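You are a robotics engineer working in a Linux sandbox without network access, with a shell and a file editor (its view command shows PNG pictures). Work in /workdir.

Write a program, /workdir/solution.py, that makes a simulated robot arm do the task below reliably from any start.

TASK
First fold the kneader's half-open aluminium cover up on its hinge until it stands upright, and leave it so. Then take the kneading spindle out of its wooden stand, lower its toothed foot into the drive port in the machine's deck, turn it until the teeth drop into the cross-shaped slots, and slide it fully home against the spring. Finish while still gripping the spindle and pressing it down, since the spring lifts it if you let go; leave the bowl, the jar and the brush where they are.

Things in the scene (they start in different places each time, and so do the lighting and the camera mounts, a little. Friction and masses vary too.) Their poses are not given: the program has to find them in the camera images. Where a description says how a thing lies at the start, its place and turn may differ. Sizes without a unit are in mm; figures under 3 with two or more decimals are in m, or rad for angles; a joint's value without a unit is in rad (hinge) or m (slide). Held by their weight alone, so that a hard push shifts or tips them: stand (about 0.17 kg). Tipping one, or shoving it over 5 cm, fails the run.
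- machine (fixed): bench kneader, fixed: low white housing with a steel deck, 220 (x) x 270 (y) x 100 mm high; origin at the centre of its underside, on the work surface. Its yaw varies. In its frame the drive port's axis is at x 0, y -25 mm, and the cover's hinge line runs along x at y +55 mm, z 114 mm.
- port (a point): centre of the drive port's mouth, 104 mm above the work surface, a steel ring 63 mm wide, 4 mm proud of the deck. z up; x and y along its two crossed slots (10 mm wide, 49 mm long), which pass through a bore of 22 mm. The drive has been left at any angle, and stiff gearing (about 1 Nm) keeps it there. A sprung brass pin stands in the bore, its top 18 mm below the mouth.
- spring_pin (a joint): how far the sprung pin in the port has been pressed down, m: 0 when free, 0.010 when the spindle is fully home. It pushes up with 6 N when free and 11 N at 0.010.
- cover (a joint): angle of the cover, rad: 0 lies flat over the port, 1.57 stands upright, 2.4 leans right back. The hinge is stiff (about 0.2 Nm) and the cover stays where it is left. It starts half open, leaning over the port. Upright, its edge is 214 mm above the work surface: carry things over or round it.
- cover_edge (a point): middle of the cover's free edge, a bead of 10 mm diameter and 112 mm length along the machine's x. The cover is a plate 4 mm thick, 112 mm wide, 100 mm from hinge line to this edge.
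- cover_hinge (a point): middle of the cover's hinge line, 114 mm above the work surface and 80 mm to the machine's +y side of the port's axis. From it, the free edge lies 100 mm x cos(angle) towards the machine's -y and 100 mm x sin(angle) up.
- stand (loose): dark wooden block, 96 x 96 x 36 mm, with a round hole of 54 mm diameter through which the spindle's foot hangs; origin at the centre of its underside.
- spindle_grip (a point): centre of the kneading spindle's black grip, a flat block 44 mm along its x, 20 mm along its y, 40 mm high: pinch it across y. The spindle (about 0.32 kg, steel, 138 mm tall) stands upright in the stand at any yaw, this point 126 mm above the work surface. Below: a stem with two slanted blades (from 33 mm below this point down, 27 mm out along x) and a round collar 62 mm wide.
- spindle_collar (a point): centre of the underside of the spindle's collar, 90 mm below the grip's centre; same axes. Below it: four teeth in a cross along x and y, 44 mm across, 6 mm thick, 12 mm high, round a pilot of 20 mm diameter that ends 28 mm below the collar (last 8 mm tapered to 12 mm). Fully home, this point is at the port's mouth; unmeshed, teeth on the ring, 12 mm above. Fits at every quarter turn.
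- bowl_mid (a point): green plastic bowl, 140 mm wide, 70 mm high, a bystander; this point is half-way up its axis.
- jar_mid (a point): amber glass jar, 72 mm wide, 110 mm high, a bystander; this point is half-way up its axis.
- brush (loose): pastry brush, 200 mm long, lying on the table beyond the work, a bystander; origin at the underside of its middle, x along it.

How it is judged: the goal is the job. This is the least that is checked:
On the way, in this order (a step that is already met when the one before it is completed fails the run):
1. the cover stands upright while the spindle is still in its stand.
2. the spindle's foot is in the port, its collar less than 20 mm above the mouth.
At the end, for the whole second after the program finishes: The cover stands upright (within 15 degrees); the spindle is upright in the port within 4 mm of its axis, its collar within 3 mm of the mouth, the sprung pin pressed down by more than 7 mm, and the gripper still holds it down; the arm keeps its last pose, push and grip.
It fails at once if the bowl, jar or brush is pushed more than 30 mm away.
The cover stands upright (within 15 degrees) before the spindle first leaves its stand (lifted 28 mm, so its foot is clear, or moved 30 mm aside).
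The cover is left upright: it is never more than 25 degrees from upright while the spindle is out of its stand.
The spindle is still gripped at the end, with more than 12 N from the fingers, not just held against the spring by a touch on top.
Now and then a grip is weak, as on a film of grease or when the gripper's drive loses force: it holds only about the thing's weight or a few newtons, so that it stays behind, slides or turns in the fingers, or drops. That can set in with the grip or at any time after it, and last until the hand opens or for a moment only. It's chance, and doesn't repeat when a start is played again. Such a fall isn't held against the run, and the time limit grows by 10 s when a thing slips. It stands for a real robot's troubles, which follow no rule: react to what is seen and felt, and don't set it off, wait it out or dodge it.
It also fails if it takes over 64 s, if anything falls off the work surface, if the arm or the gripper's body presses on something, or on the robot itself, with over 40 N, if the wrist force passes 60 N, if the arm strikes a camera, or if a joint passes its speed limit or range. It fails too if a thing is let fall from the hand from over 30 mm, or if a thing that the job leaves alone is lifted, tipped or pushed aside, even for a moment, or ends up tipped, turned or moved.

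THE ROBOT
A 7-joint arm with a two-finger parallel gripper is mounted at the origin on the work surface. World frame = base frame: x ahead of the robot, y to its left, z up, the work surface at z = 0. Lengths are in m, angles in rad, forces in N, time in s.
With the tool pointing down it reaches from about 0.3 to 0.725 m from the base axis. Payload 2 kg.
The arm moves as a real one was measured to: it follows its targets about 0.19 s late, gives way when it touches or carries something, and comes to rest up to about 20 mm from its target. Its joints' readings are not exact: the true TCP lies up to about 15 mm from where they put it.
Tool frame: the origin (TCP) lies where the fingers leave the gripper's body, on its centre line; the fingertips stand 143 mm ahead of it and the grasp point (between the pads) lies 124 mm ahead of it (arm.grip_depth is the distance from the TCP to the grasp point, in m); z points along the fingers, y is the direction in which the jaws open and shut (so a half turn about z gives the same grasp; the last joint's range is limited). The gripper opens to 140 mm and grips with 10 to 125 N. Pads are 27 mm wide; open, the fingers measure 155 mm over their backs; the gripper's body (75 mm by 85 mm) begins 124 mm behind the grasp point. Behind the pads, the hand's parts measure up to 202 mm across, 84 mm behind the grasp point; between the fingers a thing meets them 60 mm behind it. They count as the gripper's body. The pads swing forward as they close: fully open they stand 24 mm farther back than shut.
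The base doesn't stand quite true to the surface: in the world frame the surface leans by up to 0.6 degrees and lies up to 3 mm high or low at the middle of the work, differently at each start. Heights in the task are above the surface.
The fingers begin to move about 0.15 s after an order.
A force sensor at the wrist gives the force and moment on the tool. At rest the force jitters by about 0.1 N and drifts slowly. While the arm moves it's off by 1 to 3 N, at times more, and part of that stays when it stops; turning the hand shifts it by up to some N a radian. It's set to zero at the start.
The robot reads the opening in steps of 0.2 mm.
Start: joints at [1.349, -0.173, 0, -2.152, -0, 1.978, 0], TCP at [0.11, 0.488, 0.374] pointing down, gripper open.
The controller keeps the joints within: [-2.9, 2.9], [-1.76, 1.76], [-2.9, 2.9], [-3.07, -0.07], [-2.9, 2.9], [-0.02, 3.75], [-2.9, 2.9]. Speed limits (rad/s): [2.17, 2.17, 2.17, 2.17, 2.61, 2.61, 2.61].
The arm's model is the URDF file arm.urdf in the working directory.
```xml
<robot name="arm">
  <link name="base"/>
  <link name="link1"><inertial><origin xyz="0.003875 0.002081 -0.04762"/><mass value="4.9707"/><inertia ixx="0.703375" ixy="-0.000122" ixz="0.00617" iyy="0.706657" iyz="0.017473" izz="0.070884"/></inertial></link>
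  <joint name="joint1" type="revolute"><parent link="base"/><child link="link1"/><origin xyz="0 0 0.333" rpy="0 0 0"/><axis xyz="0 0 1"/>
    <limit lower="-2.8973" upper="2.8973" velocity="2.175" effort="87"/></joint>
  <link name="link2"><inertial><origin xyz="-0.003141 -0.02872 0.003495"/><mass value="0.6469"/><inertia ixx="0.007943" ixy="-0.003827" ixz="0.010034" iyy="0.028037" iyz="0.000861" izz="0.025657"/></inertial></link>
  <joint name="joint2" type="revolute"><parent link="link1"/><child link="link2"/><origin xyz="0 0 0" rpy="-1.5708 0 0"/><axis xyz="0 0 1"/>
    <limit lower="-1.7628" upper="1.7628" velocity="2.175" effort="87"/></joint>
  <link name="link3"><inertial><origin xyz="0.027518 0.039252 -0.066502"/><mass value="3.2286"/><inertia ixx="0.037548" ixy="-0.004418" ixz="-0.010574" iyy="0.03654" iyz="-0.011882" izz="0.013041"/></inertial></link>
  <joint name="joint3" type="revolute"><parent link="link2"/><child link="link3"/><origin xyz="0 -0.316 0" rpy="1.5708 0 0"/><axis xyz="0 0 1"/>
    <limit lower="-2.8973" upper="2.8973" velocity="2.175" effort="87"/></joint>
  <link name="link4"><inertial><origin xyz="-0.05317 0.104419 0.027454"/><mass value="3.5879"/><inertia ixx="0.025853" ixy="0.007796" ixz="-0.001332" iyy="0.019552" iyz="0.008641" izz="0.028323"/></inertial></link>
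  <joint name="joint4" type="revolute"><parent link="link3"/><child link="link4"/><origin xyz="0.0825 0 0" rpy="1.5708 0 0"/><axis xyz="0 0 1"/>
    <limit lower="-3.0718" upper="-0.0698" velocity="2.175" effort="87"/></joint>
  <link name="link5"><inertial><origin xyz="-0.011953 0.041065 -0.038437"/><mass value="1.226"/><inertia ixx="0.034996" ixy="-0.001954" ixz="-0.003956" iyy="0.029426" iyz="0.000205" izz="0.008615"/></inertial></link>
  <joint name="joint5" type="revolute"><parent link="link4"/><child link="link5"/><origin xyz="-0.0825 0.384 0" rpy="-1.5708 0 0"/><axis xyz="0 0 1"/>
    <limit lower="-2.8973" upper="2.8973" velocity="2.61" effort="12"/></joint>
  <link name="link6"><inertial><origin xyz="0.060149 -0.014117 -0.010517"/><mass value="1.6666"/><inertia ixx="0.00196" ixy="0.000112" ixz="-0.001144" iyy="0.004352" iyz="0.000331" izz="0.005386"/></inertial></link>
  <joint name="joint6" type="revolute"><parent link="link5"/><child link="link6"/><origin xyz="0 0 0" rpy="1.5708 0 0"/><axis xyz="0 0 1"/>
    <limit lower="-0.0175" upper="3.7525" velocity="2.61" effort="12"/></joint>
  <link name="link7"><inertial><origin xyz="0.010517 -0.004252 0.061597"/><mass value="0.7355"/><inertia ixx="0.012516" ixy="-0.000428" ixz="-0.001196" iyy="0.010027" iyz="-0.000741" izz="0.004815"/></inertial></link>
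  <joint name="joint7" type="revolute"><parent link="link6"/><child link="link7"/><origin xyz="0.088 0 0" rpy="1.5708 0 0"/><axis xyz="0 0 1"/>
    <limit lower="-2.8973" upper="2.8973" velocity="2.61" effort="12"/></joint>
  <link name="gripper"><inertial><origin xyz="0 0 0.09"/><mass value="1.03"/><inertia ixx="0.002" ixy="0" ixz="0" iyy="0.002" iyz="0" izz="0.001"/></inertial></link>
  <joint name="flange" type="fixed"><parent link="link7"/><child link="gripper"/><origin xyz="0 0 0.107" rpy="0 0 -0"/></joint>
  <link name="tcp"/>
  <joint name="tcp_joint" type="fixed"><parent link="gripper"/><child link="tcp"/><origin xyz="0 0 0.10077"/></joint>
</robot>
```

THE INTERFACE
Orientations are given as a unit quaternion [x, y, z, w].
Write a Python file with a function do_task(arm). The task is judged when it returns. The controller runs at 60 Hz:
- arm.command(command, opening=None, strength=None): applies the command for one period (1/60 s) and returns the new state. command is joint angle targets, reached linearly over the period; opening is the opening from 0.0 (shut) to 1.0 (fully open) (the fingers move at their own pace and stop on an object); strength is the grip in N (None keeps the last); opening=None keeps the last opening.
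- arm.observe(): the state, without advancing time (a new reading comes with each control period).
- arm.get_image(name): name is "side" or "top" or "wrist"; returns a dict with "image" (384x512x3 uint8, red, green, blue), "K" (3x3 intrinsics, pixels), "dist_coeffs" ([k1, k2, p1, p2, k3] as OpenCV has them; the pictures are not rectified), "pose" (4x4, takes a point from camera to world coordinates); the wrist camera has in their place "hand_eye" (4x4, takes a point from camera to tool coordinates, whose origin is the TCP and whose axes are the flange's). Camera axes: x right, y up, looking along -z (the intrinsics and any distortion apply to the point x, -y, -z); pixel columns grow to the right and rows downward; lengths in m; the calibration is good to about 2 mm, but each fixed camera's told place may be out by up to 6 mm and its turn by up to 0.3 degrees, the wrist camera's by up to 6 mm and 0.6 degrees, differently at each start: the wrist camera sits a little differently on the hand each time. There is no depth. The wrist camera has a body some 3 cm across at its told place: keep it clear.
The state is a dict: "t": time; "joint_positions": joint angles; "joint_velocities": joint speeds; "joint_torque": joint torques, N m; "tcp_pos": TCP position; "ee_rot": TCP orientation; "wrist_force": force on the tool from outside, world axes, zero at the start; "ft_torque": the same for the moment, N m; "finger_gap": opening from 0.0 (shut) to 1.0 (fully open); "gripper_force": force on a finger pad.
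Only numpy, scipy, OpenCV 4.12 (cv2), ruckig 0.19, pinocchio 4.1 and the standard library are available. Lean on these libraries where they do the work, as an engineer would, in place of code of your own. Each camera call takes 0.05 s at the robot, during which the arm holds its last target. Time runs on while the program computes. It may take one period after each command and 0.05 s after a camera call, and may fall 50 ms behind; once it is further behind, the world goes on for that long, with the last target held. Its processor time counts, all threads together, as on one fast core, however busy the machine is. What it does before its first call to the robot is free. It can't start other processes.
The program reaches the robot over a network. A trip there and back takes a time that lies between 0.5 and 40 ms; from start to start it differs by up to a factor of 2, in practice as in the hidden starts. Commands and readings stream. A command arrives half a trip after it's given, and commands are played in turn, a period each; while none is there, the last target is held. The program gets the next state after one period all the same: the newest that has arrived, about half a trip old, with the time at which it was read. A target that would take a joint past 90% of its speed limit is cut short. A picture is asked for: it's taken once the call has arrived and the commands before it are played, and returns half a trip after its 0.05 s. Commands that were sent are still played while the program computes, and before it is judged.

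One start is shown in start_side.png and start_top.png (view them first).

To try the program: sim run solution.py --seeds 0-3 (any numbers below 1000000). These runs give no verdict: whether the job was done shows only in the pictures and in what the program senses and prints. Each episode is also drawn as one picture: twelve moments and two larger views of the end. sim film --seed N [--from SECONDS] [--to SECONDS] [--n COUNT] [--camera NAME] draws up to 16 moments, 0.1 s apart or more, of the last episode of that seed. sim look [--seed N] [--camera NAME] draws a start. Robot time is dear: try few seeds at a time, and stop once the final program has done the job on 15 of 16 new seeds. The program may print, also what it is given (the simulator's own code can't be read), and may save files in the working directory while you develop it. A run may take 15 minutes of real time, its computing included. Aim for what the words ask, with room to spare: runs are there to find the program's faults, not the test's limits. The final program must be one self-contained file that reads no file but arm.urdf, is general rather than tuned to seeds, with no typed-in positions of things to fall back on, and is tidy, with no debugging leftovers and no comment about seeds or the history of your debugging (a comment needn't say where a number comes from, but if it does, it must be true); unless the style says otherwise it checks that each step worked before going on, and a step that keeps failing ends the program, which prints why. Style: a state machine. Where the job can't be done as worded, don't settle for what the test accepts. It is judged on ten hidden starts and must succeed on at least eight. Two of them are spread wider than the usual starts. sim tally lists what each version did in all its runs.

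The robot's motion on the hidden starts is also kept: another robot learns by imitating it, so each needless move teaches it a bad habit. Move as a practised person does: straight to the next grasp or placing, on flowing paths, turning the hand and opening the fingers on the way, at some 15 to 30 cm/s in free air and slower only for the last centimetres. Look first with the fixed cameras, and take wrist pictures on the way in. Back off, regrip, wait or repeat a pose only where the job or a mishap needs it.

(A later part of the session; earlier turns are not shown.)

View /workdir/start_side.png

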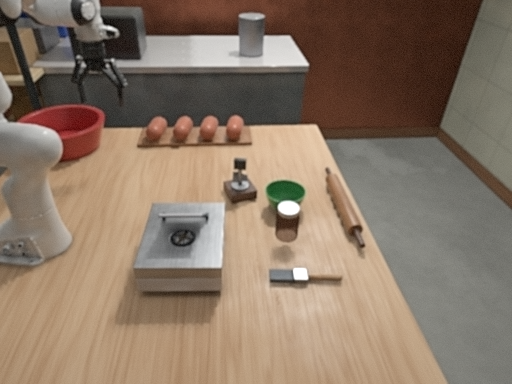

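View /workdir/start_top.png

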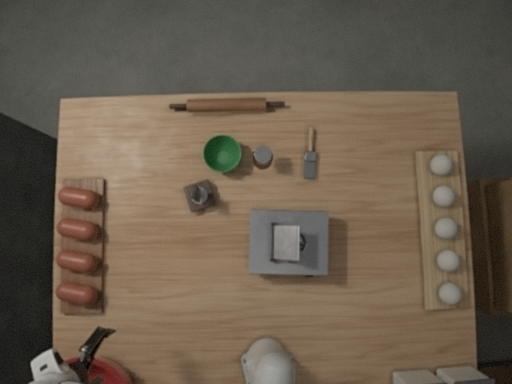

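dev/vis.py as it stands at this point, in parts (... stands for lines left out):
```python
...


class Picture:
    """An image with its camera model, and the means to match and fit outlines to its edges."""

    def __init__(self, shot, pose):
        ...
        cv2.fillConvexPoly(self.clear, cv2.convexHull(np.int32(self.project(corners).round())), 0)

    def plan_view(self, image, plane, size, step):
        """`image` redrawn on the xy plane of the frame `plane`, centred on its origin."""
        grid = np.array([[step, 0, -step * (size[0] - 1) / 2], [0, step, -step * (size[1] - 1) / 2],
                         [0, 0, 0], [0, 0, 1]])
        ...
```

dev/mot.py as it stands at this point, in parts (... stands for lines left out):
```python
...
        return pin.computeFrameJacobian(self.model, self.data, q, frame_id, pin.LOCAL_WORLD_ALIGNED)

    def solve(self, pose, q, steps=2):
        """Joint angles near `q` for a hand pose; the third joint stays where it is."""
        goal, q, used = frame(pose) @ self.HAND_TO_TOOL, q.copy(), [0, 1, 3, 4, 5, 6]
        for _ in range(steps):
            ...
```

```bash
cd /workdir; cat > solution.py <<'E'
"""Fold up the kneader's cover, then seat the kneading spindle in the drive port.

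The fixed cameras give a first map of the bench. Wrist pictures taken on the way refine it and
calibrate the arm's joint readings. Motion is a sum of overlapping jerk-limited strokes, tracked
by a servo that cancels the arm's lag and friction. `Job` is the state machine.

Poses are (x, y, z, yaw, pitch, roll) in m and rad.
"""
import os
from collections import Counter, deque

import cv2
import numpy as np
import pinocchio as pin
import ruckig
from scipy.interpolate import CubicHermiteSpline
from scipy.optimize import least_squares

cv2.setNumThreads(1)

# The things. Machine points are in its own frame; the spindle's frame is at its grip's centre.
DECK_SIZE, DECK_HEIGHT = np.array([0.220, 0.270]), 0.100
PORT, BEZEL_RADIUS = np.array([0.0, -0.025, 0.104]), 0.0347
HINGE = np.array([0.0, 0.055, 0.114])
COVER_LENGTH, COVER_WIDTH, BEAD_RADIUS, UPRIGHT = 0.100, 0.112, 0.005, np.pi / 2
STAND_SIZE, STAND_HEIGHT = 0.096, 0.036
GRIP_SIZE = np.array([0.044, 0.020, 0.040])
COLLAR_DROP, COLLAR_RADIUS, COLLAR_THICKNESS = 0.090, 0.031, 0.005
PILOT_LENGTH, TOOTH_HEIGHT, SLOT_WIDTH = 0.028, 0.012, 0.010
FOOT_DROP, SPINDLE_WEIGHT = COLLAR_DROP + PILOT_LENGTH, 3.1
JAR_HEIGHT = 0.110

# The hand, along the tool's z from the TCP.
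GRASP_DEPTH, TIP_SHUT, TIP_OPEN = 0.1243, 0.143, 0.119
PAD_WIDTH, PAD_THICKNESS, MAX_GAP = 0.027, 0.0065, 0.140
TIP_DROP = TIP_SHUT - GRASP_DEPTH

# How the job is done.
PERIOD = 1 / 60
TRAVEL_SPEED, CLIMB_SPEED, PUSH_SPEED, NEAR_SPEED, INSERT_SPEED = 0.28, 0.20, 0.12, 0.07, 0.045
TURN_RADIUS = 0.22  # a radian of turn takes as long as this much travel
CLEARANCE = 0.020
APPROACH_GAP, GRIP_STRENGTH, PRESS_FORCE = 0.062, 80.0, 19.0
WRIST_RANGE = 2.65
MAX_TRIES = 4


# ---------------------------------------------------------------------------------- geometry

def wrap(angle, period=2 * np.pi):
    return (angle + period / 2) % period - period / 2


def padded(pose):
    return np.concatenate([pose, np.zeros(6 - len(pose))])


def frame(pose):
    """The 4x4 matrix of a pose; angles left out are zero."""
    pose, matrix = padded(pose), np.eye(4)
    matrix[:3, :3], matrix[:3, 3] = pin.rpy.rpyToMatrix(*pose[:2:-1]), pose[:3]
    return matrix


def pose_of(matrix):
    return np.r_[matrix[:3, 3], pin.rpy.matrixToRpy(matrix[:3, :3])[::-1]]


def apply(matrix, points):
    return np.asarray(points) @ matrix[:3, :3].T + matrix[:3, 3]


def box(xs, ys, zs):
    return np.array([(x, y, z) for x in xs for y in ys for z in zs])


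def cover_frame(machine, angle):
    """The frame on the hinge line whose -y axis runs to the cover's free edge."""
    return frame(machine) @ frame([*HINGE, 0, 0, -angle])


# ---------------------------------------------------------------------------------- outlines
# An outline is a list of parts (elements, sense). An element is a pair of close points on an
# edge. The sense weighs how brightness and warmth rise outward across it; ANY takes any change.

ANY, WARMER, BRIGHTER = None, (0.0, 1.0), (1.0, 0.0)


def lines(corners, counts, margin=0.05):
    corners, parts = np.asarray(corners, float), []
    for a, b, count in zip(corners, corners[1:], np.broadcast_to(counts, len(corners) - 1)):
        points = a + np.linspace(margin, 1 - margin, count)[:, None] * (b - a)
        parts.append(np.stack([points, points + 0.001 * (b - a) / np.linalg.norm(b - a)], 1))
    return np.concatenate(parts)


def rectangle(width, length, z, counts, margin):
    x, y = width / 2, length / 2
    return lines([(x, y, z), (-x, y, z), (-x, -y, z), (x, -y, z), (x, y, z)], counts, margin)


def circle(radius, z, count, span=(0, 2 * np.pi)):
    angle = np.linspace(*span, count, endpoint=False)[:, None] + [0, 0.03]
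    return np.stack([radius * np.cos(angle), radius * np.sin(angle), np.full_like(angle, z)], -1)


def placed(pose, *parts):
    matrix = frame(pose)
    return [(apply(matrix, elements), sense) for elements, sense in parts]


DECK = rectangle(*DECK_SIZE, DECK_HEIGHT, 24, 0.03), WARMER
BEZEL = circle(BEZEL_RADIUS, -0.002, 48) + PORT, BRIGHTER
STAND = rectangle(STAND_SIZE, STAND_SIZE, STAND_HEIGHT, 12, 0.08), (0.8, 0.6)
COLLAR_ON_STAND = circle(COLLAR_RADIUS, STAND_HEIGHT + COLLAR_THICKNESS, 24), WARMER
COLLAR = circle(COLLAR_RADIUS, COLLAR_THICKNESS - COLLAR_DROP, 40), (-0.5, 1.0)
HELD_COLLAR = circle(COLLAR_RADIUS, COLLAR_THICKNESS - COLLAR_DROP, 36, (1.4, 2 * np.pi - 1.4)), ANY
GRIP_TOP = rectangle(*GRIP_SIZE[:2] - 0.001, GRIP_SIZE[2] / 2, (12, 6, 12, 6), 0.12), ANY
HELD_GRIP = rectangle(*GRIP_SIZE[:2] - 0.001, GRIP_SIZE[2] / 2, (0, 10, 0, 10), 0.2), ANY
GRIP_CORNERS = box(*GRIP_SIZE[:, None] * [-0.5, 0.5])
BEAD = lines([(-COVER_WIDTH / 2, -COVER_LENGTH, 0), (COVER_WIDTH / 2, -COVER_LENGTH, 0)], 14, 0.04)
COVER_SIDE = lines([(COVER_WIDTH / 2, -0.02, 0), (COVER_WIDTH / 2, -COVER_LENGTH, 0)], 10)
OPEN_PAD = lines(np.array([(-1, 1, -0.035), (-1, 1, 0), (-1, 0, 0), (1, 0, 0), (1, 0, -0.025)])
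                 * [PAD_WIDTH / 2, PAD_THICKNESS, 1] + [0, MAX_GAP / 2, TIP_OPEN], (10, 8, 12, 10), 0.15)
OPEN_PADS = np.concatenate([OPEN_PAD, OPEN_PAD * [1, -1, 1]]), ANY


def cover_outline(machine, angle, eye):
    """The cover's two sides, and both flanks of its bead as seen from `eye`."""
    plate = cover_frame(machine, angle)
    sight = (eye - plate[:3, 3]) @ plate[:3, :3] + [0, COVER_LENGTH, 0]
    flank = BEAD_RADIUS * np.array([0, sight[2], -sight[1]]) / np.hypot(*sight[1:])
    elements = np.concatenate([BEAD + flank, BEAD - flank, COVER_SIDE, COVER_SIDE * [-1, 1, 1]])
    return [(apply(plate, elements), ANY)]


class Picture:
    """An image with its camera model, and the means to match and fit outlines to its edges."""

    def __init__(self, shot, pose):
        self.rgb, self.K, self.dist = shot["image"], shot["K"], shot["dist_coeffs"]
        self.eye = pose[:3, 3]
        self.to_camera = np.diag([1.0, -1.0, -1.0, 1.0]) @ np.linalg.inv(pose)
        rgb = cv2.GaussianBlur(self.rgb.astype(np.float32), (0, 0), 0.7)
        self.tones = cv2.transform(rgb, np.array([[1 / 3, 1 / 3, 1 / 3], [0.012, 0, -0.012]]))
        self.tones[..., 0] = np.log(self.tones[..., 0] + 20)  # brightness, warmth
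        self.clear = np.zeros(self.rgb.shape[:2], np.uint8)
        self.clear[3:-3, 3:-3] = 1

    def project(self, points):
        local = apply(self.to_camera, points)
        pixels = cv2.projectPoints(local.reshape(-1, 3), np.zeros(3), np.zeros(3), self.K, self.dist)[0]
        return pixels.reshape(local.shape[:-1] + (2,))

    def without(self, *bodies):
        """The same picture, ignoring what the convex bodies (arrays of corners) cover."""
        masked = object.__new__(Picture)
        masked.__dict__.update(self.__dict__, clear=self.clear.copy())
        for corners in bodies:
            cv2.fillConvexPoly(masked.clear, cv2.convexHull(np.int32(self.project(corners).round())), 0)
        return masked

    def plan_view(self, image, plane, size, step):
        """`image` redrawn on the xy plane of the frame `plane`, centred on its origin."""
        grid = np.array([[step, 0, -step * (size[0] - 1) / 2], [0, step, -step * (size[1] - 1) / 2],
                         [0, 0, 0], [0, 0, 1]])
        homography = (self.to_camera @ plane @ grid)[:3]
        maps = cv2.initUndistortRectifyMap(self.K, self.dist, np.linalg.inv(homography), np.eye(3),
                                           size, cv2.CV_32FC1)
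        return cv2.remap(image, *maps, cv2.INTER_LINEAR, borderMode=cv2.BORDER_REPLICATE)

    def silhouette(self, corners):
        """Edge elements round a convex body."""
        pixels = np.float32(self.project(corners))
        loop = cv2.convexHull(pixels, clockwise=True, returnPoints=False)[:, 0]
        loop = np.append(loop, loop[0])
        lengths = np.linalg.norm(np.diff(pixels[loop], axis=0), axis=1)
        return lines(corners[loop], np.ceil(lengths).astype(int), 0.15)

    def edges(self, elements):
        """Pixels of edge elements and their normals, outward for an anticlockwise outline."""
        ends = self.project(elements)
        along = ends[:, 1] - ends[:, 0]
        return ends[:, 0], along[:, ::-1] * [-1, 1] / (np.linalg.norm(along, axis=1, keepdims=True) + 1e-9)

    def contrast(self, pixels, normal, sense):
        """Change of tone across pixels (n, m, 2) along normals (n, 2), and which are in sight."""
        pixels, half = pixels.astype(np.float32), 0.8 * normal[:, None].astype(np.float32)
        outer, inner = (cv2.remap(self.tones, side, None, cv2.INTER_LINEAR)
                        for side in (pixels + half, pixels - half))
        bright, warm = cv2.split(outer - inner)
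        seen = cv2.remap(self.clear, pixels, None, cv2.INTER_NEAREST)
        if sense is ANY:
            return np.hypot(bright, warm) * seen, seen
        return np.maximum(sense[0] * bright + sense[1] * warm, 0) * seen, seen

    def match(self, outline, reach, step=1.0):
        """The best score (0..1) of an outline moved by up to `reach` pixels, and that level shift."""
        span = np.arange(-reach, reach + 0.01, step)
        shifts = np.stack(np.meshgrid(span, span), -1).reshape(-1, 2)
        score, count = 0.0, 0
        for elements, sense in outline:
            pixels, normal = self.edges(elements)
            contrast, _ = self.contrast(pixels[:, None] + shifts, normal, sense)
            score, count = score + np.sum(contrast / (contrast + 0.12), axis=0), count + len(pixels)
        probe = self.project(outline[0][0][:, 0].mean(0) + np.diag([0.001, 0.001, 0.0]))
        per_metre = (probe[:2] - probe[2]).T / 0.001
        return score.max() / count, np.append(np.linalg.solve(per_metre, shifts[score.argmax()]), 0.0)

    def match_each(self, outlines, reach, step=1.0):
        return map(np.array, zip(*(self.match(outline, reach, step) for outline in outlines)))

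    def fit(self, outline_of, guess, spread, reaches):
        """Fit an outline's parameters to the edges, with a prior of width `spread` about `guess`.

        Returns them and the share of the outline in sight that lies on an edge."""
        guess, spread = np.asarray(guess, float), np.asarray(spread, float)
        change = np.zeros(len(guess))
        for reach in reaches:
            span, found = np.arange(-reach, reach + 0.01, 0.2), []
            for elements, sense in outline_of(guess + spread * change):
                pixels, normal = self.edges(elements)
                contrast, seen = self.contrast(pixels[:, None] + span[:, None] * normal[:, None], normal, sense)
                best = np.argmax(contrast * (1 - 0.4 * (span / reach) ** 2), axis=1)
                found.append((pixels, normal, span[best], contrast[np.arange(len(best)), best], seen.all(1)))
            *columns, seen = map(np.concatenate, zip(*found))
            if seen.sum() < 12:
                return guess, 0.0
            pixels, normal, offset, strength = (column[seen] for column in columns)
            nudged = [np.concatenate([part[0] for part in outline_of(guess + spread * (change + nudge))])[seen, 0]
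                      for nudge in 0.01 * np.eye(len(guess))]
            jacobian = np.sum((self.project(np.array(nudged)) - pixels) * normal, -1).T / 0.01
            wanted = offset + jacobian @ change
            for scale in np.geomspace(1.5 * reach, 0.5 * reach, 5):
                miss = jacobian @ change - wanted
                weighted = jacobian.T * 3 * strength / (strength + 0.08) / (1 + (miss / scale) ** 2) ** 2
                change = np.linalg.solve(weighted @ jacobian + np.eye(len(guess)), weighted @ wanted)
        return guess + spread * change, np.mean((np.abs(miss) < 1.0) & (strength > 0.04))


# ------------------------------------------------------------------------ the fixed cameras

MAP_CENTRE, MAP_CELLS, MAP_STEP = np.array([0.45, 0.0]), (200, 340), 0.004  # covers the arm's reach


def bench_map(top, height):
    """Red, green and blue of the top picture redrawn on a level plane."""
    view = top.plan_view(top.rgb, frame([*MAP_CENTRE, height]), MAP_CELLS, MAP_STEP)
    return cv2.split(view.astype(np.float32) + 1)


def map_point(cell):
    return MAP_CENTRE + (np.asarray(cell) - (np.array(MAP_CELLS) - 1) / 2) * MAP_STEP


def annulus(inner, outer):
    """A filter that averages the map over a ring."""
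    distance = np.hypot(*np.indices((41, 41)) - 20) * MAP_STEP
    ring = np.float32((distance >= inner) & (distance <= outer))
    return ring / ring.sum()


def find_machine(top):
    """The steel patch of the deck's size; the end with the dark hinge rod is its +y."""
    red, green, blue = bench_map(top, DECK_HEIGHT)
    warmth = (red - blue) / (red + blue)
    steel = np.uint8((warmth < 0.5 * np.median(warmth)) & (green < 1.2 * red + 8))
    cv2.drawContours(steel, cv2.findContours(steel, cv2.RETR_EXTERNAL, cv2.CHAIN_APPROX_SIMPLE)[0], -1, 1, -1)
    steel = cv2.morphologyEx(steel, cv2.MORPH_OPEN, cv2.getStructuringElement(cv2.MORPH_ELLIPSE, (21, 21)))
    patches = [cv2.minAreaRect(c) for c in cv2.findContours(steel, cv2.RETR_EXTERNAL, cv2.CHAIN_APPROX_SIMPLE)[0]]
    if not patches:
        return None, 0.0
    centre, (width, length), angle = min(patches, key=lambda p: np.linalg.norm(np.sort(p[1]) * MAP_STEP - DECK_SIZE))
    yaw = wrap(np.radians(angle + 90 * (width > length)), np.pi)
    pose, quality = top.fit(lambda p: placed(p, DECK), [*map_point(centre), 0, yaw], [0.01, 0.01, 0.001, 0.05], (3, 2))
    return padded(pose), quality


def find_stand(top, machine):
    """The dark, reddish square within the arm's reach that has a steel collar in its middle."""
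    red, green, blue = bench_map(top, STAND_HEIGHT)
    rim = annulus(0.035, 0.049)
    score = cv2.filter2D(np.log(np.maximum(red, green) + 5), -1, annulus(0.066, 0.080) - rim)
    score += cv2.filter2D((red - blue) / (red + blue), -1, 2 * (rim - annulus(0, 0.026)))
    score[cv2.filter2D((red - green) / (red + green), -1, rim) < 0.04] = 0
    points = map_point(np.indices(MAP_CELLS).T)
    score[np.abs(np.linalg.norm(points, axis=-1) - 0.52) > 0.27] = 0
    score[np.linalg.norm(points - machine[:2], axis=-1) < 0.16] = 0
    poses = []
    for _ in range(4):
        cell = cv2.minMaxLoc(score)[3]
        cv2.circle(score, cell, 15, 0, -1)
        poses += [np.array([*map_point(cell), 0, yaw]) for yaw in np.radians(np.arange(0, 90, 10))]
    scores, shifts = top.match_each([placed(pose, STAND, COLLAR_ON_STAND) for pose in poses], 2)
    best = poses[scores.argmax()] + [*shifts[scores.argmax()], 0]
    return top.fit(lambda p: placed(p, STAND, COLLAR_ON_STAND), best, [0.01, 0.01, 0.001, 0.1], (2, 2))


def find_spindle(top, side, stand):
    """The rough pose of the spindle in its stand."""
    poses = [padded([*stand[:2], stand[2] + STAND_HEIGHT + COLLAR_DROP, yaw])
             for yaw in np.radians(np.arange(0, 180, 10))]
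    from_top, _ = top.match_each([placed(pose, GRIP_TOP) for pose in poses], 1.5, 0.5)
    from_side, _ = side.match_each([[(side.silhouette(apply(frame(pose), GRIP_CORNERS)), BRIGHTER)]
                                    for pose in poses], 5)
    return poses[np.argmax(from_top + from_side)]


# ------------------------------------------------------------------------- the wrist camera

def correct_hand_eye(shot):
    """The wrist camera's place on the hand, corrected by the fully open pads in its picture."""
    picture = Picture(shot, shot["hand_eye"])
    _, shift = picture.match([OPEN_PADS], 15)
    error, quality = picture.fit(lambda p: placed(p, OPEN_PADS), [*shift, 0], [0.004] * 4, (4, 2, 2))
    return np.linalg.inv(frame(error)) @ shot["hand_eye"] if quality > 0.5 else shot["hand_eye"]


def finger_bodies(tool, gap):
    tip, y = TIP_SHUT - (TIP_SHUT - TIP_OPEN) * (gap / MAX_GAP) ** 2, gap / 2
    pad = box((-0.0155, 0.0155), (y - 0.001, y + 0.010), (tip - 0.07, tip + 0.001))
    links = np.concatenate([box((-0.016, 0.016), (y - 0.001, y + 0.040), [tip - 0.068]),
                            box((-0.020, 0.020), (0.004, 0.065), [0.0])])
    return [apply(tool, body * [1, side, 1]) for body in (pad, links) for side in (1, -1)]


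def spindle_bodies(spindle):
    collar = circle(COLLAR_RADIUS + 0.005, 0.003 - COLLAR_DROP, 12)[:, 0]
    upper = box((-0.028, 0.028), (-0.014, 0.014), (0.021, -COLLAR_DROP))
    return [apply(frame(spindle), body) for body in (collar, upper)]


def see_machine(picture, guess, cover_angle, reach):
    guess = guess + padded(picture.match(placed(guess, DECK), reach, 2)[1])
    picture = picture.without(apply(cover_frame(guess, cover_angle),
                                    box((-0.061, 0.061), (0.008, -0.109), (-0.010, 0.010))))
    spread = [0.01, 0.01, 0.01, 0.03, 0.02, 0.02]
    rough, _ = picture.fit(lambda p: placed(p, DECK), guess, spread, (8, 4))
    return picture.fit(lambda p: placed(p, DECK, BEZEL), rough, spread, (3, 2))


def see_cover(picture, machine):
    """The cover's angle and the score of its match. The hinge rod, like the bead, is masked."""
    picture = picture.without(apply(frame(machine), HINGE + box((-0.066, 0.066), (-0.006, 0.006), (-0.004, 0.004))))
    angles = np.arange(0.4, 2.0, 0.04)
    scores, _ = picture.match_each([cover_outline(machine, angle, picture.eye) for angle in angles], 1)
    return angles[scores.argmax()], scores.max()


def see_slots(picture, machine):
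    """The world angle of the port's slots, and their correlation with a dark cross."""
    plane = frame(apply(frame(machine), PORT))
    tone, clear = (picture.plan_view(image, plane, (51, 51), 0.001) for image in (picture.tones[..., 0], picture.clear))
    y, x = (np.indices(tone.shape) - 25) * 0.001
    band = (np.hypot(x, y) > 0.012) & (np.hypot(x, y) < 0.0215)
    seen = band & (clear > 0)
    if seen.sum() < 0.4 * band.sum():
        return 0.0, 0.0
    angles = np.radians(np.arange(90))
    turned = np.exp(-1j * angles)[:, None] * (x[seen] + 1j * y[seen])
    cross = np.clip((np.minimum(np.abs(turned.real), np.abs(turned.imag)) - SLOT_WIDTH / 2) / 0.001, -1, 1)
    scores = np.corrcoef(tone[seen], cross)[0, 1:]
    return angles[scores.argmax()], scores.max()


def see_stand(picture, guess, reach):
    guess = guess + [*picture.match(placed(guess, STAND, COLLAR_ON_STAND), reach, 2)[1], 0]
    return picture.fit(lambda p: placed(p, STAND, COLLAR_ON_STAND), guess, [0.01, 0.01, 0.004, 0.1], (5, 3, 2))


def see_spindle(picture, guess, turns):
    """The pose of a spindle that stands free near `guess`, turned from it by about one of `turns`."""
    poses = [guess + [0, 0, 0, turn, 0, 0] for turn in turns]
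    scores, shifts = picture.match_each([placed(pose, GRIP_TOP) for pose in poses], 5)
    best = poses[scores.argmax()] + padded(shifts[scores.argmax()])
    return picture.fit(lambda p: placed(p, GRIP_TOP, COLLAR), best, [0.005, 0.005, 0.001, 0.1, 0.03, 0.03], (4, 2, 2))


def see_held(picture, hand, guess):
    """The spindle's pose in the frame of the hand, whose pads leave it free in x, z and pitch."""
    def outline_of(pose):
        return placed(hand, *placed(pose, HELD_COLLAR, HELD_GRIP))

    return picture.fit(outline_of, guess, [0.003, 0.001, 0.004, 0.002, 0.02, 0.003], (4, 3, 2))


# ------------------------------------------------------------------------------------ motion

class Kinematics:
    """The arm's model. A hand pose is that of the grasp point; at zero angles it points down."""

    HAND_TO_TOOL = frame([0, 0, GRASP_DEPTH, 0, 0, np.pi])
    SOLVED_JOINTS = [0, 1, 3, 4, 5, 6]

    def __init__(self):
        self.model = pin.buildModelFromUrdf("arm.urdf")
        self.data = self.model.createData()
        self.tcp, self.flange = self.model.getFrameId("tcp"), self.model.getFrameId("gripper")

    def tool(self, q):
        pin.framesForwardKinematics(self.model, self.data, q)
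        return self.data.oMf[self.tcp].homogeneous

    def hand(self, q):
        return pose_of(self.tool(q) @ np.linalg.inv(self.HAND_TO_TOOL))

    def jacobian(self, q, frame_id):
        return pin.computeFrameJacobian(self.model, self.data, q, frame_id, pin.LOCAL_WORLD_ALIGNED)

    def solve(self, hand, q, steps=2):
        """Joint angles near `q` for a hand pose; the third joint stays where it is."""
        goal, q = frame(hand) @ self.HAND_TO_TOOL, q.copy()
        for _ in range(steps):
            tool = self.tool(q)
            error = np.r_[goal[:3, 3] - tool[:3, 3], pin.log3(goal[:3, :3] @ tool[:3, :3].T)]
            jacobian = self.jacobian(q, self.tcp)[:, self.SOLVED_JOINTS]
            q[self.SOLVED_JOINTS] += np.linalg.solve(jacobian.T @ jacobian + 1e-5 * np.eye(6), jacobian.T @ error)
        return q


class Stroke:
    """A jerk-limited displacement from rest to rest; `shape` maps its progress (0..1) to it."""

    ACCELERATION, JERK = 0.9, 6.0

    def __init__(self, shape, length, speed):
        self.shape, self.start = shape, 0.0
        self.wish = ruckig.InputParameter(1)
        self.wish.current_position, self.wish.target_position = [0.0], [1.0]
        self.wish.max_velocity, self.wish.max_acceleration, self.wish.max_jerk = (
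            [limit / max(length, 0.003)] for limit in (speed, self.ACCELERATION, self.JERK))
        self.pieces = []
        self.plan_from(0.0)

    @classmethod
    def line(cls, delta, speed):
        delta = padded(delta)
        return cls(lambda s: s * delta, max(np.linalg.norm(delta[:3]), TURN_RADIUS * np.linalg.norm(delta[3:])), speed)

    def plan_from(self, elapsed):
        timing = ruckig.Trajectory(1)
        ruckig.Ruckig(1).calculate(self.wish, timing)
        self.pieces.append((elapsed, timing))
        self.duration = elapsed + timing.duration

    def progress(self, t):
        elapsed = min(max(t - self.start, 0.0), self.duration)
        begin, timing = next(piece for piece in self.pieces[::-1] if piece[0] <= elapsed)
        return timing.at_time(elapsed - begin)

    def at(self, t):
        return self.shape(self.progress(t)[0][0])

    def brake(self, t):
        """Come to rest as soon as possible from time `t` on."""
        if t < self.start + self.duration:
            self.wish.current_position, self.wish.current_velocity, self.wish.current_acceleration = self.progress(t)
            self.wish.control_interface = ruckig.ControlInterface.Velocity
            self.plan_from(max(t - self.start, 0.0))


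class Path:
    """A sum of strokes; where they overlap in time, the corner between them is rounded."""

    def __init__(self, origin):
        self.origin, self.strokes = np.array(origin, float), []

    def at(self, t):
        return self.origin + sum(stroke.at(t) for stroke in self.strokes)

    @property
    def goal(self):
        return self.at(np.inf)

    @property
    def end(self):
        return max((stroke.start + stroke.duration for stroke in self.strokes), default=0.0)

    def add(self, stroke, start, floor=None):
        """Add a stroke at `start`, or as much later as keeps the path above `floor(xy)`."""
        if floor:
            step = 0.03
            waits = max(int((self.end - start) / step) + 1, 0)
            own = np.array([stroke.at(t)[:3] for t in np.arange(0, stroke.duration + step, step)])
            others = np.array([self.at(start + step * i)[:3] for i in range(waits + len(own))])
            for wait in range(waits + 1):
                points = others[wait:wait + len(own)] + own
                if np.all(points[:, 2] >= floor(points[:, :2])):
                    break
            start += wait * step
        stroke.start = start
        self.strokes.append(stroke)

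    def forget(self, t):
        """Fold the strokes that ended before `t` into the origin."""
        for stroke in [s for s in self.strokes if s.start + s.duration < t]:
            self.origin = self.origin + stroke.at(t)
            self.strokes.remove(stroke)


class Calibration:
    """Offsets of the joint readings and the wrist camera's tilt, from sightings of the machine."""

    SPREAD = np.array([0.012] * 6 + [0.025] + [0.005] * 3 + [0.005, 0.005, 0.002] + [0.005] * 3)
    PIVOT = frame([0, 0, TIP_OPEN])  # the open pads fix the camera's view of this point

    def __init__(self, kinematics, hand_eye, machine):
        self.kinematics, self.mount, self.machine = kinematics, hand_eye, machine
        self.values, self.sightings = np.zeros(len(self.SPREAD)), []

    @property
    def offsets(self):
        return self.values[:7]

    def camera(self, q, values=None):
        values = self.values if values is None else values
        tilt = self.PIVOT @ frame([0, 0, 0, *values[7:10]]) @ np.linalg.inv(self.PIVOT)
        return self.kinematics.tool(q + values[:7]) @ tilt @ self.mount

    def add(self, q, speed, machine):
        """Learn from a machine pose seen at joint readings `q`; returns that pose, corrected."""
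        in_camera = np.linalg.inv(self.camera(q)) @ frame(machine)
        noise = np.r_[np.array([0.0007, 0.0007, 0.0015]) + 0.006 * speed, 0.003, 0.007, 0.007]
        self.sightings = self.sightings[-3:] + [(q, in_camera, noise)]

        def residuals(values):
            port = frame(PORT)
            inverse = np.linalg.inv(frame(self.machine + values[10:]) @ port)
            return np.concatenate([values / self.SPREAD] + [
                pose_of(inverse @ self.camera(q, values) @ seen @ port) / noise for q, seen, noise in self.sightings])

        self.values = least_squares(residuals, self.values, x_scale=self.SPREAD, method="lm", ftol=1e-2).x
        return pose_of(self.camera(q) @ in_camera)


class Robot:
    """Makes the soft, late and sticky arm follow `path`, by feeding forward its measured response."""

    JOINT_STIFFNESS, FLANGE_STIFFNESS = np.diag([40.0, 30, 50, 25, 35, 25, 10]), np.diag([400.0] * 3 + [15.0] * 3)
    JOINT_DAMPING, FLANGE_DAMPING = np.diag([4.0, 6, 5, 5, 3, 2, 1]), np.diag([37.0] * 3 + [2.0] * 3)
    FRICTION = 0.9 * np.array([0.93, 1.1, 0.75, 0.92, 0.7, 0.73, 0.54])
    ROTOR_INERTIA, SAG, INTEGRAL_GAIN = 0.05, 3.0, 2.5
    EXPOSURE, STEP = 0.05, 0.03

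    def __init__(self, arm, kinematics):
        self.arm, self.kinematics = arm, kinematics
        self.state = arm.observe()
        self.q = self.state["joint_positions"].copy()
        self.path, self.offsets = Path(kinematics.hand(self.q)), Path(np.zeros(7))
        self.calibration = None
        self.picture_time = self.EXPOSURE
        self.integral, self.friction = np.zeros(7), np.zeros(7)
        self.forces = deque([np.zeros(3)], maxlen=60)
        self.opening, self.touching = 1.0, False
        self.load, self.wanted_load = 0.0, 0.0  # upward force that the arm is to exert

    @property
    def now(self):
        return self.state["t"]

    @property
    def lead(self):
        """How long after a reading the arm acts on the command that answers it."""
        return self.picture_time + 0.037

    @property
    def soon(self):
        """The earliest time for which the path can still be changed smoothly."""
        return self.now + self.lead + self.STEP

    @property
    def hand(self):
        return self.kinematics.hand(self.state["joint_positions"] + self.calibration.offsets)

    @property
    def gap(self):
        return self.state["finger_gap"] * MAX_GAP

    def force(self, periods):
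        return np.mean(list(self.forces)[-periods:], axis=0)

    def reference(self, t, near, steps=2):
        """The joint readings that the path asks for at time `t`."""
        offsets = self.offsets.at(t)
        return self.kinematics.solve(self.path.at(t), near + offsets, steps) - offsets

    def step(self, early=0.0):
        """Run one control period, aiming `early` seconds further ahead than usual."""
        kinematics, t, dt = self.kinematics, self.now + self.lead + early, self.STEP
        self.path.forget(self.now)
        q = self.q = self.reference(t, self.q)
        before, after = self.reference(t - dt, q, 1), self.reference(t + dt, q, 1)
        velocity, acceleration = (after - before) / (2 * dt), (after + before - 2 * q) / dt ** 2
        error = self.reference(self.now, q) - self.state["joint_positions"]
        jacobian = kinematics.jacobian(q, kinematics.flange)
        stiffness = self.JOINT_STIFFNESS + jacobian.T @ self.FLANGE_STIFFNESS @ jacobian
        damping = self.JOINT_DAMPING + jacobian.T @ self.FLANGE_DAMPING @ jacobian
        inertia = pin.crba(kinematics.model, kinematics.data, q) + self.ROTOR_INERTIA * np.eye(7)
        if self.touching:
            error = np.zeros(7)
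        self.integral += self.INTEGRAL_GAIN * PERIOD * stiffness @ np.clip(error, -0.01, 0.01)
        self.friction += 0.5 * (self.FRICTION * np.tanh((velocity + 8 * error) / 0.012) - self.friction)
        self.load += np.clip(self.wanted_load - self.load, -0.7, 0.7)
        torque = (inertia @ acceleration + damping @ velocity + self.friction + self.integral
                  + jacobian[2] * (self.SAG + self.load))
        self.state = self.arm.command(q + np.linalg.solve(stiffness, torque), self.opening, GRIP_STRENGTH)
        self.forces.append(self.state["wrist_force"])

    def run(self, until, alarm=None):
        """Follow the path until a time; returns what `alarm` returns if it goes off sooner."""
        while self.now < until:
            self.step()
            if alarm and (reason := alarm()):
                return reason
        return None

    def move(self, goal, speed, start=0.0, floor=None):
        """Add the straight stroke that makes the path end at `goal`."""
        self.path.add(Stroke.line(goal - self.path.goal, speed), max(start, self.soon), floor)

    def move_level(self, goal, speed, start=0.0, floor=None):
        self.move(np.r_[goal[:2], self.path.goal[2], goal[3:]], speed, start, floor)

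    def move_vertically(self, z, speed, start=0.0, floor=None):
        goal = self.path.goal
        self.move(np.r_[goal[:2], z, goal[3:]], speed, start, floor)

    def halt(self):
        for stroke in self.path.strokes:
            stroke.brake(self.soon)

    def time_when(self, condition):
        """The first time at which the path's pose meets `condition`, or else its end."""
        end = max(self.path.end, self.now)
        return next((t for t in np.arange(self.now, end, 0.02) if condition(self.path.at(t))), end)

    def nearest_yaw(self, goal, period):
        """The yaw like `goal`'s, modulo `period`, that takes the least turn within the wrist's range."""
        yaw = self.path.goal[3]
        options = yaw + wrap(goal[3] - yaw, period) + period * np.array([0, -1, 1, -2, 2])
        return min(options, key=lambda y: abs(y - yaw) + 100 * max(abs(np.arctan2(goal[1], goal[0]) - y) - WRIST_RANGE, 0))

    def shoot(self, name):
        """Take a picture; returns it with the joint readings and the hand's speed at its moment."""
        before = self.arm.observe()
        shot = self.arm.get_image(name)
        after = self.state = self.arm.observe()
        self.picture_time += 0.5 * (np.clip(after["t"] - before["t"], 0.05, 0.1) - self.picture_time)
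        times, q, velocity = ([s[key] for s in (before, after)] for key in ("t", "joint_positions", "joint_velocities"))
        q = CubicHermiteSpline(times, q, velocity)(max(after["t"] - self.EXPOSURE, before["t"]))
        return shot, q, np.linalg.norm(self.kinematics.jacobian(q, self.kinematics.tcp)[:3] @ velocity[0])

    def glance(self):
        """A wrist picture on the move, with the fingers masked; the target held meanwhile is the mean one."""
        self.step(early=self.picture_time / 2)
        shot, q, speed = self.shoot("wrist")
        true_q = q + self.calibration.offsets
        picture = Picture(shot, self.calibration.camera(q)).without(*finger_bodies(self.kinematics.tool(true_q), self.gap))
        picture.q, picture.speed, picture.hand = q, speed, self.kinematics.hand(true_q)
        return picture

    def recalibrate(self, picture, machine):
        """Learn from a sighting of the machine and blend the new offsets in; returns its corrected pose."""
        machine = self.calibration.add(picture.q, picture.speed, machine)
        change = self.calibration.offsets - self.offsets.goal
        self.offsets.add(Stroke(lambda s: s * change, 0.7 * np.linalg.norm(change), NEAR_SPEED * 2), self.soon)
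        return machine


# ----------------------------------------------------------------------------------- the job

class GiveUp(Exception):
    """The job can't go on; the message says why."""


class Job:
    """The state machine: each state is a method that returns the next state, or None when done."""

    def __init__(self, arm):
        self.robot = Robot(arm, Kinematics())
        self.setbacks = Counter()
        self.machine = self.stand = self.spindle = None  # poses in the world
        self.held = None  # the spindle's pose in the hand
        self.cover = self.slots = None  # angles
        self.unloaded = np.zeros(3)  # wrist force before the spindle touches the port

    def run(self):
        state = self.survey
        try:
            while state:
                print(f"{self.robot.now:5.2f} s  {state.__name__}")
                state = state()
            print(f"{self.robot.now:5.2f} s  done: the cover is upright and the spindle is held home")
        except GiveUp as reason:
            print(f"{self.robot.now:5.2f} s  giving up: {reason}")
            self.robot.halt()
            self.robot.run(self.robot.path.end)

    def retry(self, state, reason):
        """Go to `state` after a setback, unless that setback keeps coming."""
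        print(f"{self.robot.now:5.2f} s  setback: {reason}")
        self.setbacks[reason] += 1
        if self.setbacks[reason] >= MAX_TRIES:
            raise GiveUp(f"{reason}, {MAX_TRIES} times")
        return state

    # Where things are, and what is in the way

    @property
    def port(self):
        return apply(frame(self.machine), PORT)

    def pusher_pose(self, angle, standoff=0.0):
        """The hand pose whose shut fingers touch the cover's bead, at `angle`, with their narrow side."""
        bead = HINGE + COVER_LENGTH * np.array([0, -np.cos(angle), np.sin(angle)])
        point = apply(frame(self.machine), bead - [0, BEAD_RADIUS + PAD_WIDTH / 2 + standoff, 0])
        return padded([*point, self.machine[3] + np.pi / 2])

    def seated_pose(self, height, yaw=None):
        """The hand pose that holds the spindle on the port's axis, its collar `height` above the mouth."""
        def hand_for(spindle_yaw):
            spindle = frame([*self.port + [0, 0, COLLAR_DROP + height], spindle_yaw])
            return pose_of(spindle @ np.linalg.inv(frame(self.held)))

        if yaw is None:
            yaw = self.robot.nearest_yaw(hand_for(self.slots), np.pi / 2)
        pose = hand_for(yaw + self.held[3])
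        pose[3] = yaw
        return pose

    def collar_height(self):
        return apply(frame(self.robot.hand) @ frame(self.held), [0, 0, -COLLAR_DROP])[2] - self.port[2]

    def machine_floor(self, xy, radius, drop):
        """The lowest the grasp point may pass over the machine with something `radius` wide, `drop` below it."""
        x, y, _ = apply(np.linalg.inv(frame(self.machine)), np.c_[xy, np.zeros(len(xy))]).T
        edge = HINGE[1] - COVER_LENGTH * np.cos(self.cover)
        over_deck = (np.abs(x) < DECK_SIZE[0] / 2 + radius) & (np.abs(y) < DECK_SIZE[1] / 2 + radius)
        over_cover = ((np.abs(x) < COVER_WIDTH / 2 + radius) & (y > min(edge, HINGE[1]) - BEAD_RADIUS - radius)
                      & (y < max(edge, HINGE[1]) + BEAD_RADIUS + radius))
        top = np.select([over_cover, over_deck], [HINGE[2] + COVER_LENGTH * np.sin(self.cover) + BEAD_RADIUS, PORT[2]], 0)
        return self.machine[2] + top + drop + CLEARANCE

    def finger_floor(self, xy):
        """The floor for the empty hand, which may come down only right above the spindle."""
        aside = np.linalg.norm(xy - self.spindle[:2], axis=1)
        over_grip = self.spindle[2] + GRIP_SIZE[2] / 2 + TIP_DROP + CLEARANCE
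        return np.maximum(self.machine_floor(xy, PAD_WIDTH / 2 + 0.008, TIP_DROP), over_grip * ((aside > 0.006) & (aside < 0.09)))

    def carrying_floor(self, xy):
        """The floor for the hand with the spindle, which leaves the stand and enters the port vertically."""
        drop = FOOT_DROP - self.held[2]
        from_stand, from_port = (np.linalg.norm(xy - centre[:2], axis=1) for centre in (self.spindle, self.port))
        bench = np.interp(from_stand, [0.003, 0.004, 0.08], [0, STAND_HEIGHT + 0.012, JAR_HEIGHT + CLEARANCE]) + drop
        return np.maximum(self.machine_floor(xy, COLLAR_RADIUS + 0.015, drop), bench) * (from_port > 0.006)

    def cruise_height(self, goal, floor):
        route = np.linspace(self.robot.path.goal[:2], goal[:2], 100)
        return floor(route).max() + 0.008

    def look_at_machine(self, picture, reach):
        machine, quality = see_machine(picture, self.machine, self.cover, reach)
        return machine if quality > 0.7 else None

    # States

    def survey(self):
        """Map the bench with the fixed cameras and correct the wrist camera's mount."""
        robot = self.robot
        top, side, wrist = (robot.shoot(name)[0] for name in ("top", "side", "wrist"))
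        top, side = Picture(top, top["pose"]), Picture(side, side["pose"])
        self.machine, quality = find_machine(top)
        if quality < 0.6:
            return self.retry(self.survey, "the machine isn't to be seen")
        self.stand, quality = find_stand(top, self.machine)
        if quality < 0.5:
            return self.retry(self.survey, "the stand isn't to be seen")
        self.spindle = find_spindle(top, side, self.stand)
        self.cover, _ = see_cover(top, self.machine)
        robot.calibration = Calibration(robot.kinematics, correct_hand_eye(wrist), self.machine)
        robot.step()
        return self.reach_cover

    def reach_cover(self):
        """Fly over the cover, shutting the fingers, and come down just in front of its edge."""
        robot, standoff = self.robot, 0.018
        robot.opening = 0.0
        entry = self.pusher_pose(self.cover, standoff)
        robot.move_vertically(self.pusher_pose(UPRIGHT)[2] + TIP_DROP + 0.035, CLIMB_SPEED)
        robot.move_level(entry, TRAVEL_SPEED, floor=self.finger_floor)
        robot.run(robot.time_when(lambda pose: np.linalg.norm(pose[:2] - entry[:2]) < 0.12))
        picture = robot.glance()
        machine = self.look_at_machine(picture, 36)
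        if machine is None:
            robot.run(robot.path.end)
            return self.retry(self.reach_cover, "the wrist camera doesn't make out the deck")
        cover, score = see_cover(picture, machine)
        print("DBG cover", self.cover, cover, score)
        if score > 0.3:
            self.cover = cover
        robot.step()
        self.machine = robot.recalibrate(picture, machine)
        entry = self.pusher_pose(self.cover, standoff)
        robot.move_level(entry, TRAVEL_SPEED / 2)
        robot.move_vertically(entry[2], CLIMB_SPEED, floor=self.finger_floor)
        return self.raise_cover

    def raise_cover(self):
        """Push the bead along its arc until the cover is upright, then lift off and check it."""
        robot, first = self.robot, self.cover
        contact, sweep = self.pusher_pose(first), UPRIGHT + 0.02 - first
        robot.move(contact, PUSH_SPEED, robot.path.end - 0.2)
        arc = Stroke(lambda s: self.pusher_pose(first + s * sweep) - contact, COVER_LENGTH * sweep, PUSH_SPEED)
        robot.path.add(arc, robot.path.end - 0.25)
        pushed = robot.path.goal
        robot.move(self.pusher_pose(UPRIGHT, 0.004) + padded([0, 0, 0.055]), CLIMB_SPEED, robot.path.end - 0.1)
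        if robot.run(robot.time_when(lambda pose: pose[2] > pushed[2] + 0.018), lambda: np.linalg.norm(robot.force(3)) > 22):
            robot.halt()
            return self.retry(self.reach_cover, "the fingers met something hard at the cover")
        self.cover = UPRIGHT
        picture = robot.glance()
        machine = self.look_at_machine(picture, 10)
        if machine is None:
            raise GiveUp("the wrist camera doesn't make out the deck")
        cover, score = see_cover(picture, machine)
        self.slots, clarity = see_slots(picture, machine)
        print("DBG cover", cover, score, "slots", self.slots, clarity)
        robot.path.forget(robot.now)
        self.machine = robot.recalibrate(picture, machine)
        self.slots += self.machine[3] - machine[3]
        print("DBG cal", (robot.calibration.values*1e3).round(1))
        return self.reach_spindle

    def reach_spindle(self):
        """Go to the spindle, turning and opening on the way, and come down round its grip."""
        robot = self.robot
        robot.opening = APPROACH_GAP / MAX_GAP

        def grasp():
            return padded([*self.spindle[:3] - [0, 0, 0.002], robot.nearest_yaw(self.spindle, np.pi)])

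        def near(across, above):
            return lambda pose: np.linalg.norm(pose[:2] - self.spindle[:2]) < across and pose[2] < self.spindle[2] + above

        robot.move_level(grasp(), TRAVEL_SPEED, floor=self.finger_floor)
        robot.move_vertically(self.spindle[2] + 0.075, CLIMB_SPEED, robot.path.end - 0.9, self.finger_floor)
        for across, reach, turns in ((0.05, 16, np.radians(np.arange(-42, 43, 6))), (0.004, 4, [0.0])):
            robot.run(robot.time_when(near(across, 0.13)))
            picture = robot.glance()
            stand, stand_quality = see_stand(picture, self.stand, reach)
            guess = np.r_[stand[:3] + [0, 0, STAND_HEIGHT + COLLAR_DROP], self.spindle[3:]]
            spindle, quality = see_spindle(picture, guess, turns)
            print("DBG spindle", (stand*1e3).round(1), (spindle*1e3).round(1), stand_quality, quality)
            if min(stand_quality, quality) > 0.5:
                self.stand, self.spindle = stand, spindle
            robot.move_level(grasp(), TRAVEL_SPEED / 2)
            if across > 0.01:
                robot.move_vertically(self.spindle[2] + 0.045, NEAR_SPEED*1.5, robot.path.end - 0.3)
        if min(stand_quality, quality) <= 0.5:
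            return self.retry(self.reach_spindle, "the wrist camera doesn't make out the spindle")
        robot.move_vertically(grasp()[2], NEAR_SPEED*1.5)
        return self.grip

    def grip(self):
        """Close the fingers as the hand arrives, and check that they hold the grip's width."""
        robot = self.robot
        robot.run(robot.path.end - 0.25)
        robot.opening = 0.0
        robot.run(robot.path.end + 1.0, lambda: robot.state["gripper_force"] > 0.5 * GRIP_STRENGTH)
        self.held = pose_of(np.linalg.inv(frame(robot.hand)) @ frame(self.spindle)) * [1, 0, 1, 0, 1, 0]
        print("DBG grip", robot.gap, robot.state["gripper_force"], (self.held*1e3).round(1))
        return self.carry

    def carry(self):
        """Lift the spindle out of its stand and bring it over the port, teeth in line with the slots."""
        robot = self.robot
        robot.wanted_load = SPINDLE_WEIGHT
        hover = self.seated_pose(PILOT_LENGTH + 0.016)
        start = robot.path.goal
        robot.move_vertically(max(self.cruise_height(hover, self.carrying_floor), hover[2] + 0.035), CLIMB_SPEED)
        robot.move_level(hover, TRAVEL_SPEED, floor=self.carrying_floor)
        robot.move_vertically(hover[2], CLIMB_SPEED * 0.8, robot.path.end - 0.4, self.carrying_floor)
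        robot.run(robot.time_when(lambda pose: pose[2] > start[2] + 0.02))
        picture = robot.glance()
        self.held, quality = see_held(picture, picture.hand, self.held)
        print("DBG held", (self.held*1e3).round(1), quality)
        robot.run(robot.time_when(lambda pose: np.linalg.norm(pose[:2] - hover[:2]) < 0.012 and pose[2] < hover[2] + 0.06))
        picture = robot.glance()
        held, quality = see_held(picture, picture.hand, self.held)
        print("DBG held", (held*1e3).round(1), quality)
        machine = self.look_at_machine(picture.without(*spindle_bodies(pose_of(frame(picture.hand) @ frame(self.held)))), 8)
        print("DBG port", self.port*1e3, None if machine is None else apply(frame(machine), PORT)*1e3)
        if machine is not None:
            self.machine = machine
        robot.move_level(self.seated_pose(0), NEAR_SPEED)
        return self.insert

    def insert(self):
        """Lower the pilot into the bore and press on as it meets the sprung pin."""
        robot = self.robot
        robot.move_vertically(self.seated_pose(0)[2], INSERT_SPEED, robot.path.end - 0.25)
        robot.run(robot.path.end, lambda: self.collar_height() < PILOT_LENGTH + 0.002)
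        self.unloaded = robot.force(12)
        robot.touching = True
        robot.run(robot.path.end, lambda: self.collar_height() < 0.016)
        robot.wanted_load = SPINDLE_WEIGHT - PRESS_FORCE
        robot.run(max(robot.path.end, robot.now + 0.5) + 0.3)
        picture = robot.glance()
        held, quality = see_held(picture, picture.hand, self.held)
        print("DBG held", (held*1e3).round(1), quality)
        print("DBG end", self.collar_height(), robot.force(6) - self.unloaded)
        return None


def do_task(arm):
    Job(arm).run()
E
cat > dev/rec.py <<'E'

# ---- development recorder
import pickle as _pk, hashlib as _hl, time as _tm, traceback as _tb
_R=dict(log=[],shots=[],fits=[],out=[])
_print=print
def print(*a):
    _R['out'].append(' '.join(map(str,a))); _print(*a)
np.set_printoptions(precision=4,suppress=True,linewidth=200)
class _Arm:
    def __init__(s,a): s.a=a; s.job=None; s.c=_tm.process_time()
    def observe(s): return s.a.observe()
    def command(s,q,o=None,st=None):
        cpu=_tm.process_time()-s.c
        if 'tamper' in globals(): q,o,st=tamper(s.job,q,o,st)
        r=s.a.command(q,o,st); rb=s.job.robot
        _R['log'].append((np.array(q),r,o,rb.path.at(r['t']),rb.kinematics.hand(r['joint_positions']+rb.offsets.at(r['t'])),cpu)); s.c=_tm.process_time(); return r
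    def get_image(s,n):
        r=s.a.get_image(n); _R['shots'].append((n,r,s.a.observe())); s.c=_tm.process_time(); return r
_fit=Picture.fit
def _f(self,o,g,sp,re):
    p,q=_fit(self,o,g,sp,re)
    i=[k for k,x in enumerate(_R['shots']) if x[1]['image'] is self.rgb][0]
    _R['fits'].append((i,np.concatenate([self.edges(e)[0] for e,_ in o(p)]),q,np.array(p),self.to_camera,getattr(self,'hand',None),np.array(g))); return p,q
Picture.fit=_f
def do_task(arm):
    a=_Arm(arm); a.job=Job(a)
    try: a.job.run()
    except Exception: print(_tb.format_exc())
    j=a.job; _R['final']={k:getattr(j,k,None) for k in('machine','stand','spindle','held','slots','cover')}; _R['cal']=(j.robot.calibration.values,j.robot.calibration.mount)
    name=_hl.md5(str(_tm.time()).encode()+_R['shots'][0][1]['pose'].tobytes()).hexdigest()[:8]
    _pk.dump(_R,open(f'/workdir/data/r_{name}.pkl','wb')); _print('REC',name)
E
cat > dev/go.sh <<'E'
#!/bin/bash
# usage: go.sh seeds [extra file]
cd /workdir; cat solution.py dev/rec.py $2 > dev/_run.py; sim run dev/_run.py --seeds $1 > /tmp/o 2>&1
python - <<'P'
import re,os
t=open('/tmp/o').read()
for b in re.split(r'(?m)^(?=seed \d+:)',t):
    m=re.search(r'seed (\d+):.*?REC (\w+)',b,re.S)
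    if m:
        if os.path.exists(f'data/r{m[1]}.pkl'): os.rename(f'data/r{m[1]}.pkl',f'data/old{m[1]}_{m[2]}.pkl')
        os.rename(f'data/r_{m[2]}.pkl',f'data/r{m[1]}.pkl')
print(t)
P
E
chmod +x dev/go.sh
cat > dev/show.py <<'E'
import sys,pickle,cv2,numpy as np; sys.path.insert(0,'dev'); from plot import plot
s=sys.argv[1]; R=pickle.load(open(f'data/r{s}.pkl','rb')); L=R['log']
if len(sys.argv)>2: L=[l for l in L if float(sys.argv[2])<l[1]['t']<float(sys.argv[3])]
g=lambda k:np.array([l[1][k] for l in L]); t=g('t'); ref=np.array([l[3] for l in L]); act=np.array([l[4] for l in L]); e=act-ref; e[:,3]=(e[:,3]+np.pi)%(2*np.pi)-np.pi
marks=[(float(o.split()[0]),o.split()[2]) for o in R['out'] if ' s  ' in o]+[(x[2]['t'],'') for x in R['shots']]
sp=np.linalg.norm(np.gradient(act[:,:3],t,axis=0),axis=1); spr=np.linalg.norm(np.gradient(ref[:,:3],t,axis=0),axis=1)
plot('pics/log.png',t,[('xyz',act[:,:3]),('speed',np.c_[sp,spr]),('err mm',e[:,:3]*1e3),('err deg',np.degrees(e[:,3:])),('qd',g('joint_velocities')),('F',g('wrist_force')),('gap mm,grip',np.c_[g('finger_gap')*140,g('gripper_force')]),('cpu',[l[5] for l in L])],marks=marks)
ims=[]
for i,(n,c,st) in enumerate(R['shots']):
    if i<3: continue
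    im=c['image'][...,::-1].copy()
    for f in R['fits']:
        if f[0]==i:
            for p in f[1]: cv2.circle(im,tuple(np.int32(np.clip(p,-99,999)*16)),8,(0,255,0),-1,cv2.LINE_AA,4)
    cv2.putText(im,f"{i} {st['t']:.2f}",(5,20),0,.6,(0,0,255),2); ims.append(im)
while len(ims)%4: ims.append(ims[0]*0)
cv2.imwrite('pics/shots.png',np.vstack([np.hstack(ims[i:i+4]) for i in range(0,len(ims),4)]))
E
dev/go.sh 1; python dev/show.py 1
```

```text
seed 1: ran (14.43 s, 0.74 s of it while the program computed)
  peaks (forces smoothed over 0.04 s; joint_speed as a share of its limit): {'wrist_N': 13.5, 'joint_speed': 0.37}
  printed:
     0.00 s  survey
     0.48 s  reach_cover
    DBG cover 0.5599999999999999 0.6399999999999999 0.47209522
     3.62 s  raise_cover
    DBG cover 0.6799999999999999 0.5266833 slots 0.767944870877505 0.3713978933265679
    DBG cal [ 7.3  0.7  4.9 -7.7 10.5 -8.9 30.3  1.2  0.7  0.4  2.4 -5.3 -0.2  1.2 -0.2  0.9]
     3.73 s  reach_spindle
    DBG spindle [421.7 249.9   1.1 125.5] [ 423.2  247.5  126.2 2708.3  -21.1    2.8] 0.6865671641791045 0.75
    DBG spindle [423.  244.9   3.6 121.4] [ 423.8  244.8  128.7 2748.4  -21.9   -2.7] 0.7638888888888888 0.9078947368421053
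     7.72 s  grip
    DBG grip 0.017876 78.63655686378479 [  0.8   0.    1.7   0.  -23.4  -0. ]
     8.71 s  carry
    DBG held [ 4.9 -0.3 -6.2 -0.1  5.6 -0.1] 1.0
    DBG held [ 5.2 -0.4 -7.6 -0.2  9.4 -0.1] 0.8571428571428571
    DBG port [ 536.6546 -148.1205  104.2248] [ 536.4786 -147.9275  104.5511]
    11.36 s  insert
    DBG held [ 4.4 -0.4 -5.  -0.2  8.6 -0. ] 1.0
    DBG end -0.006071720529436095 [ 0.3456  2.2861 17.0688]
    13.00 s  done: the cover is upright and the spindle is held home
    REC 36c1adfb
seed 1 drawn, picture: /workdir/pics/film_19_1.png
1 run
```

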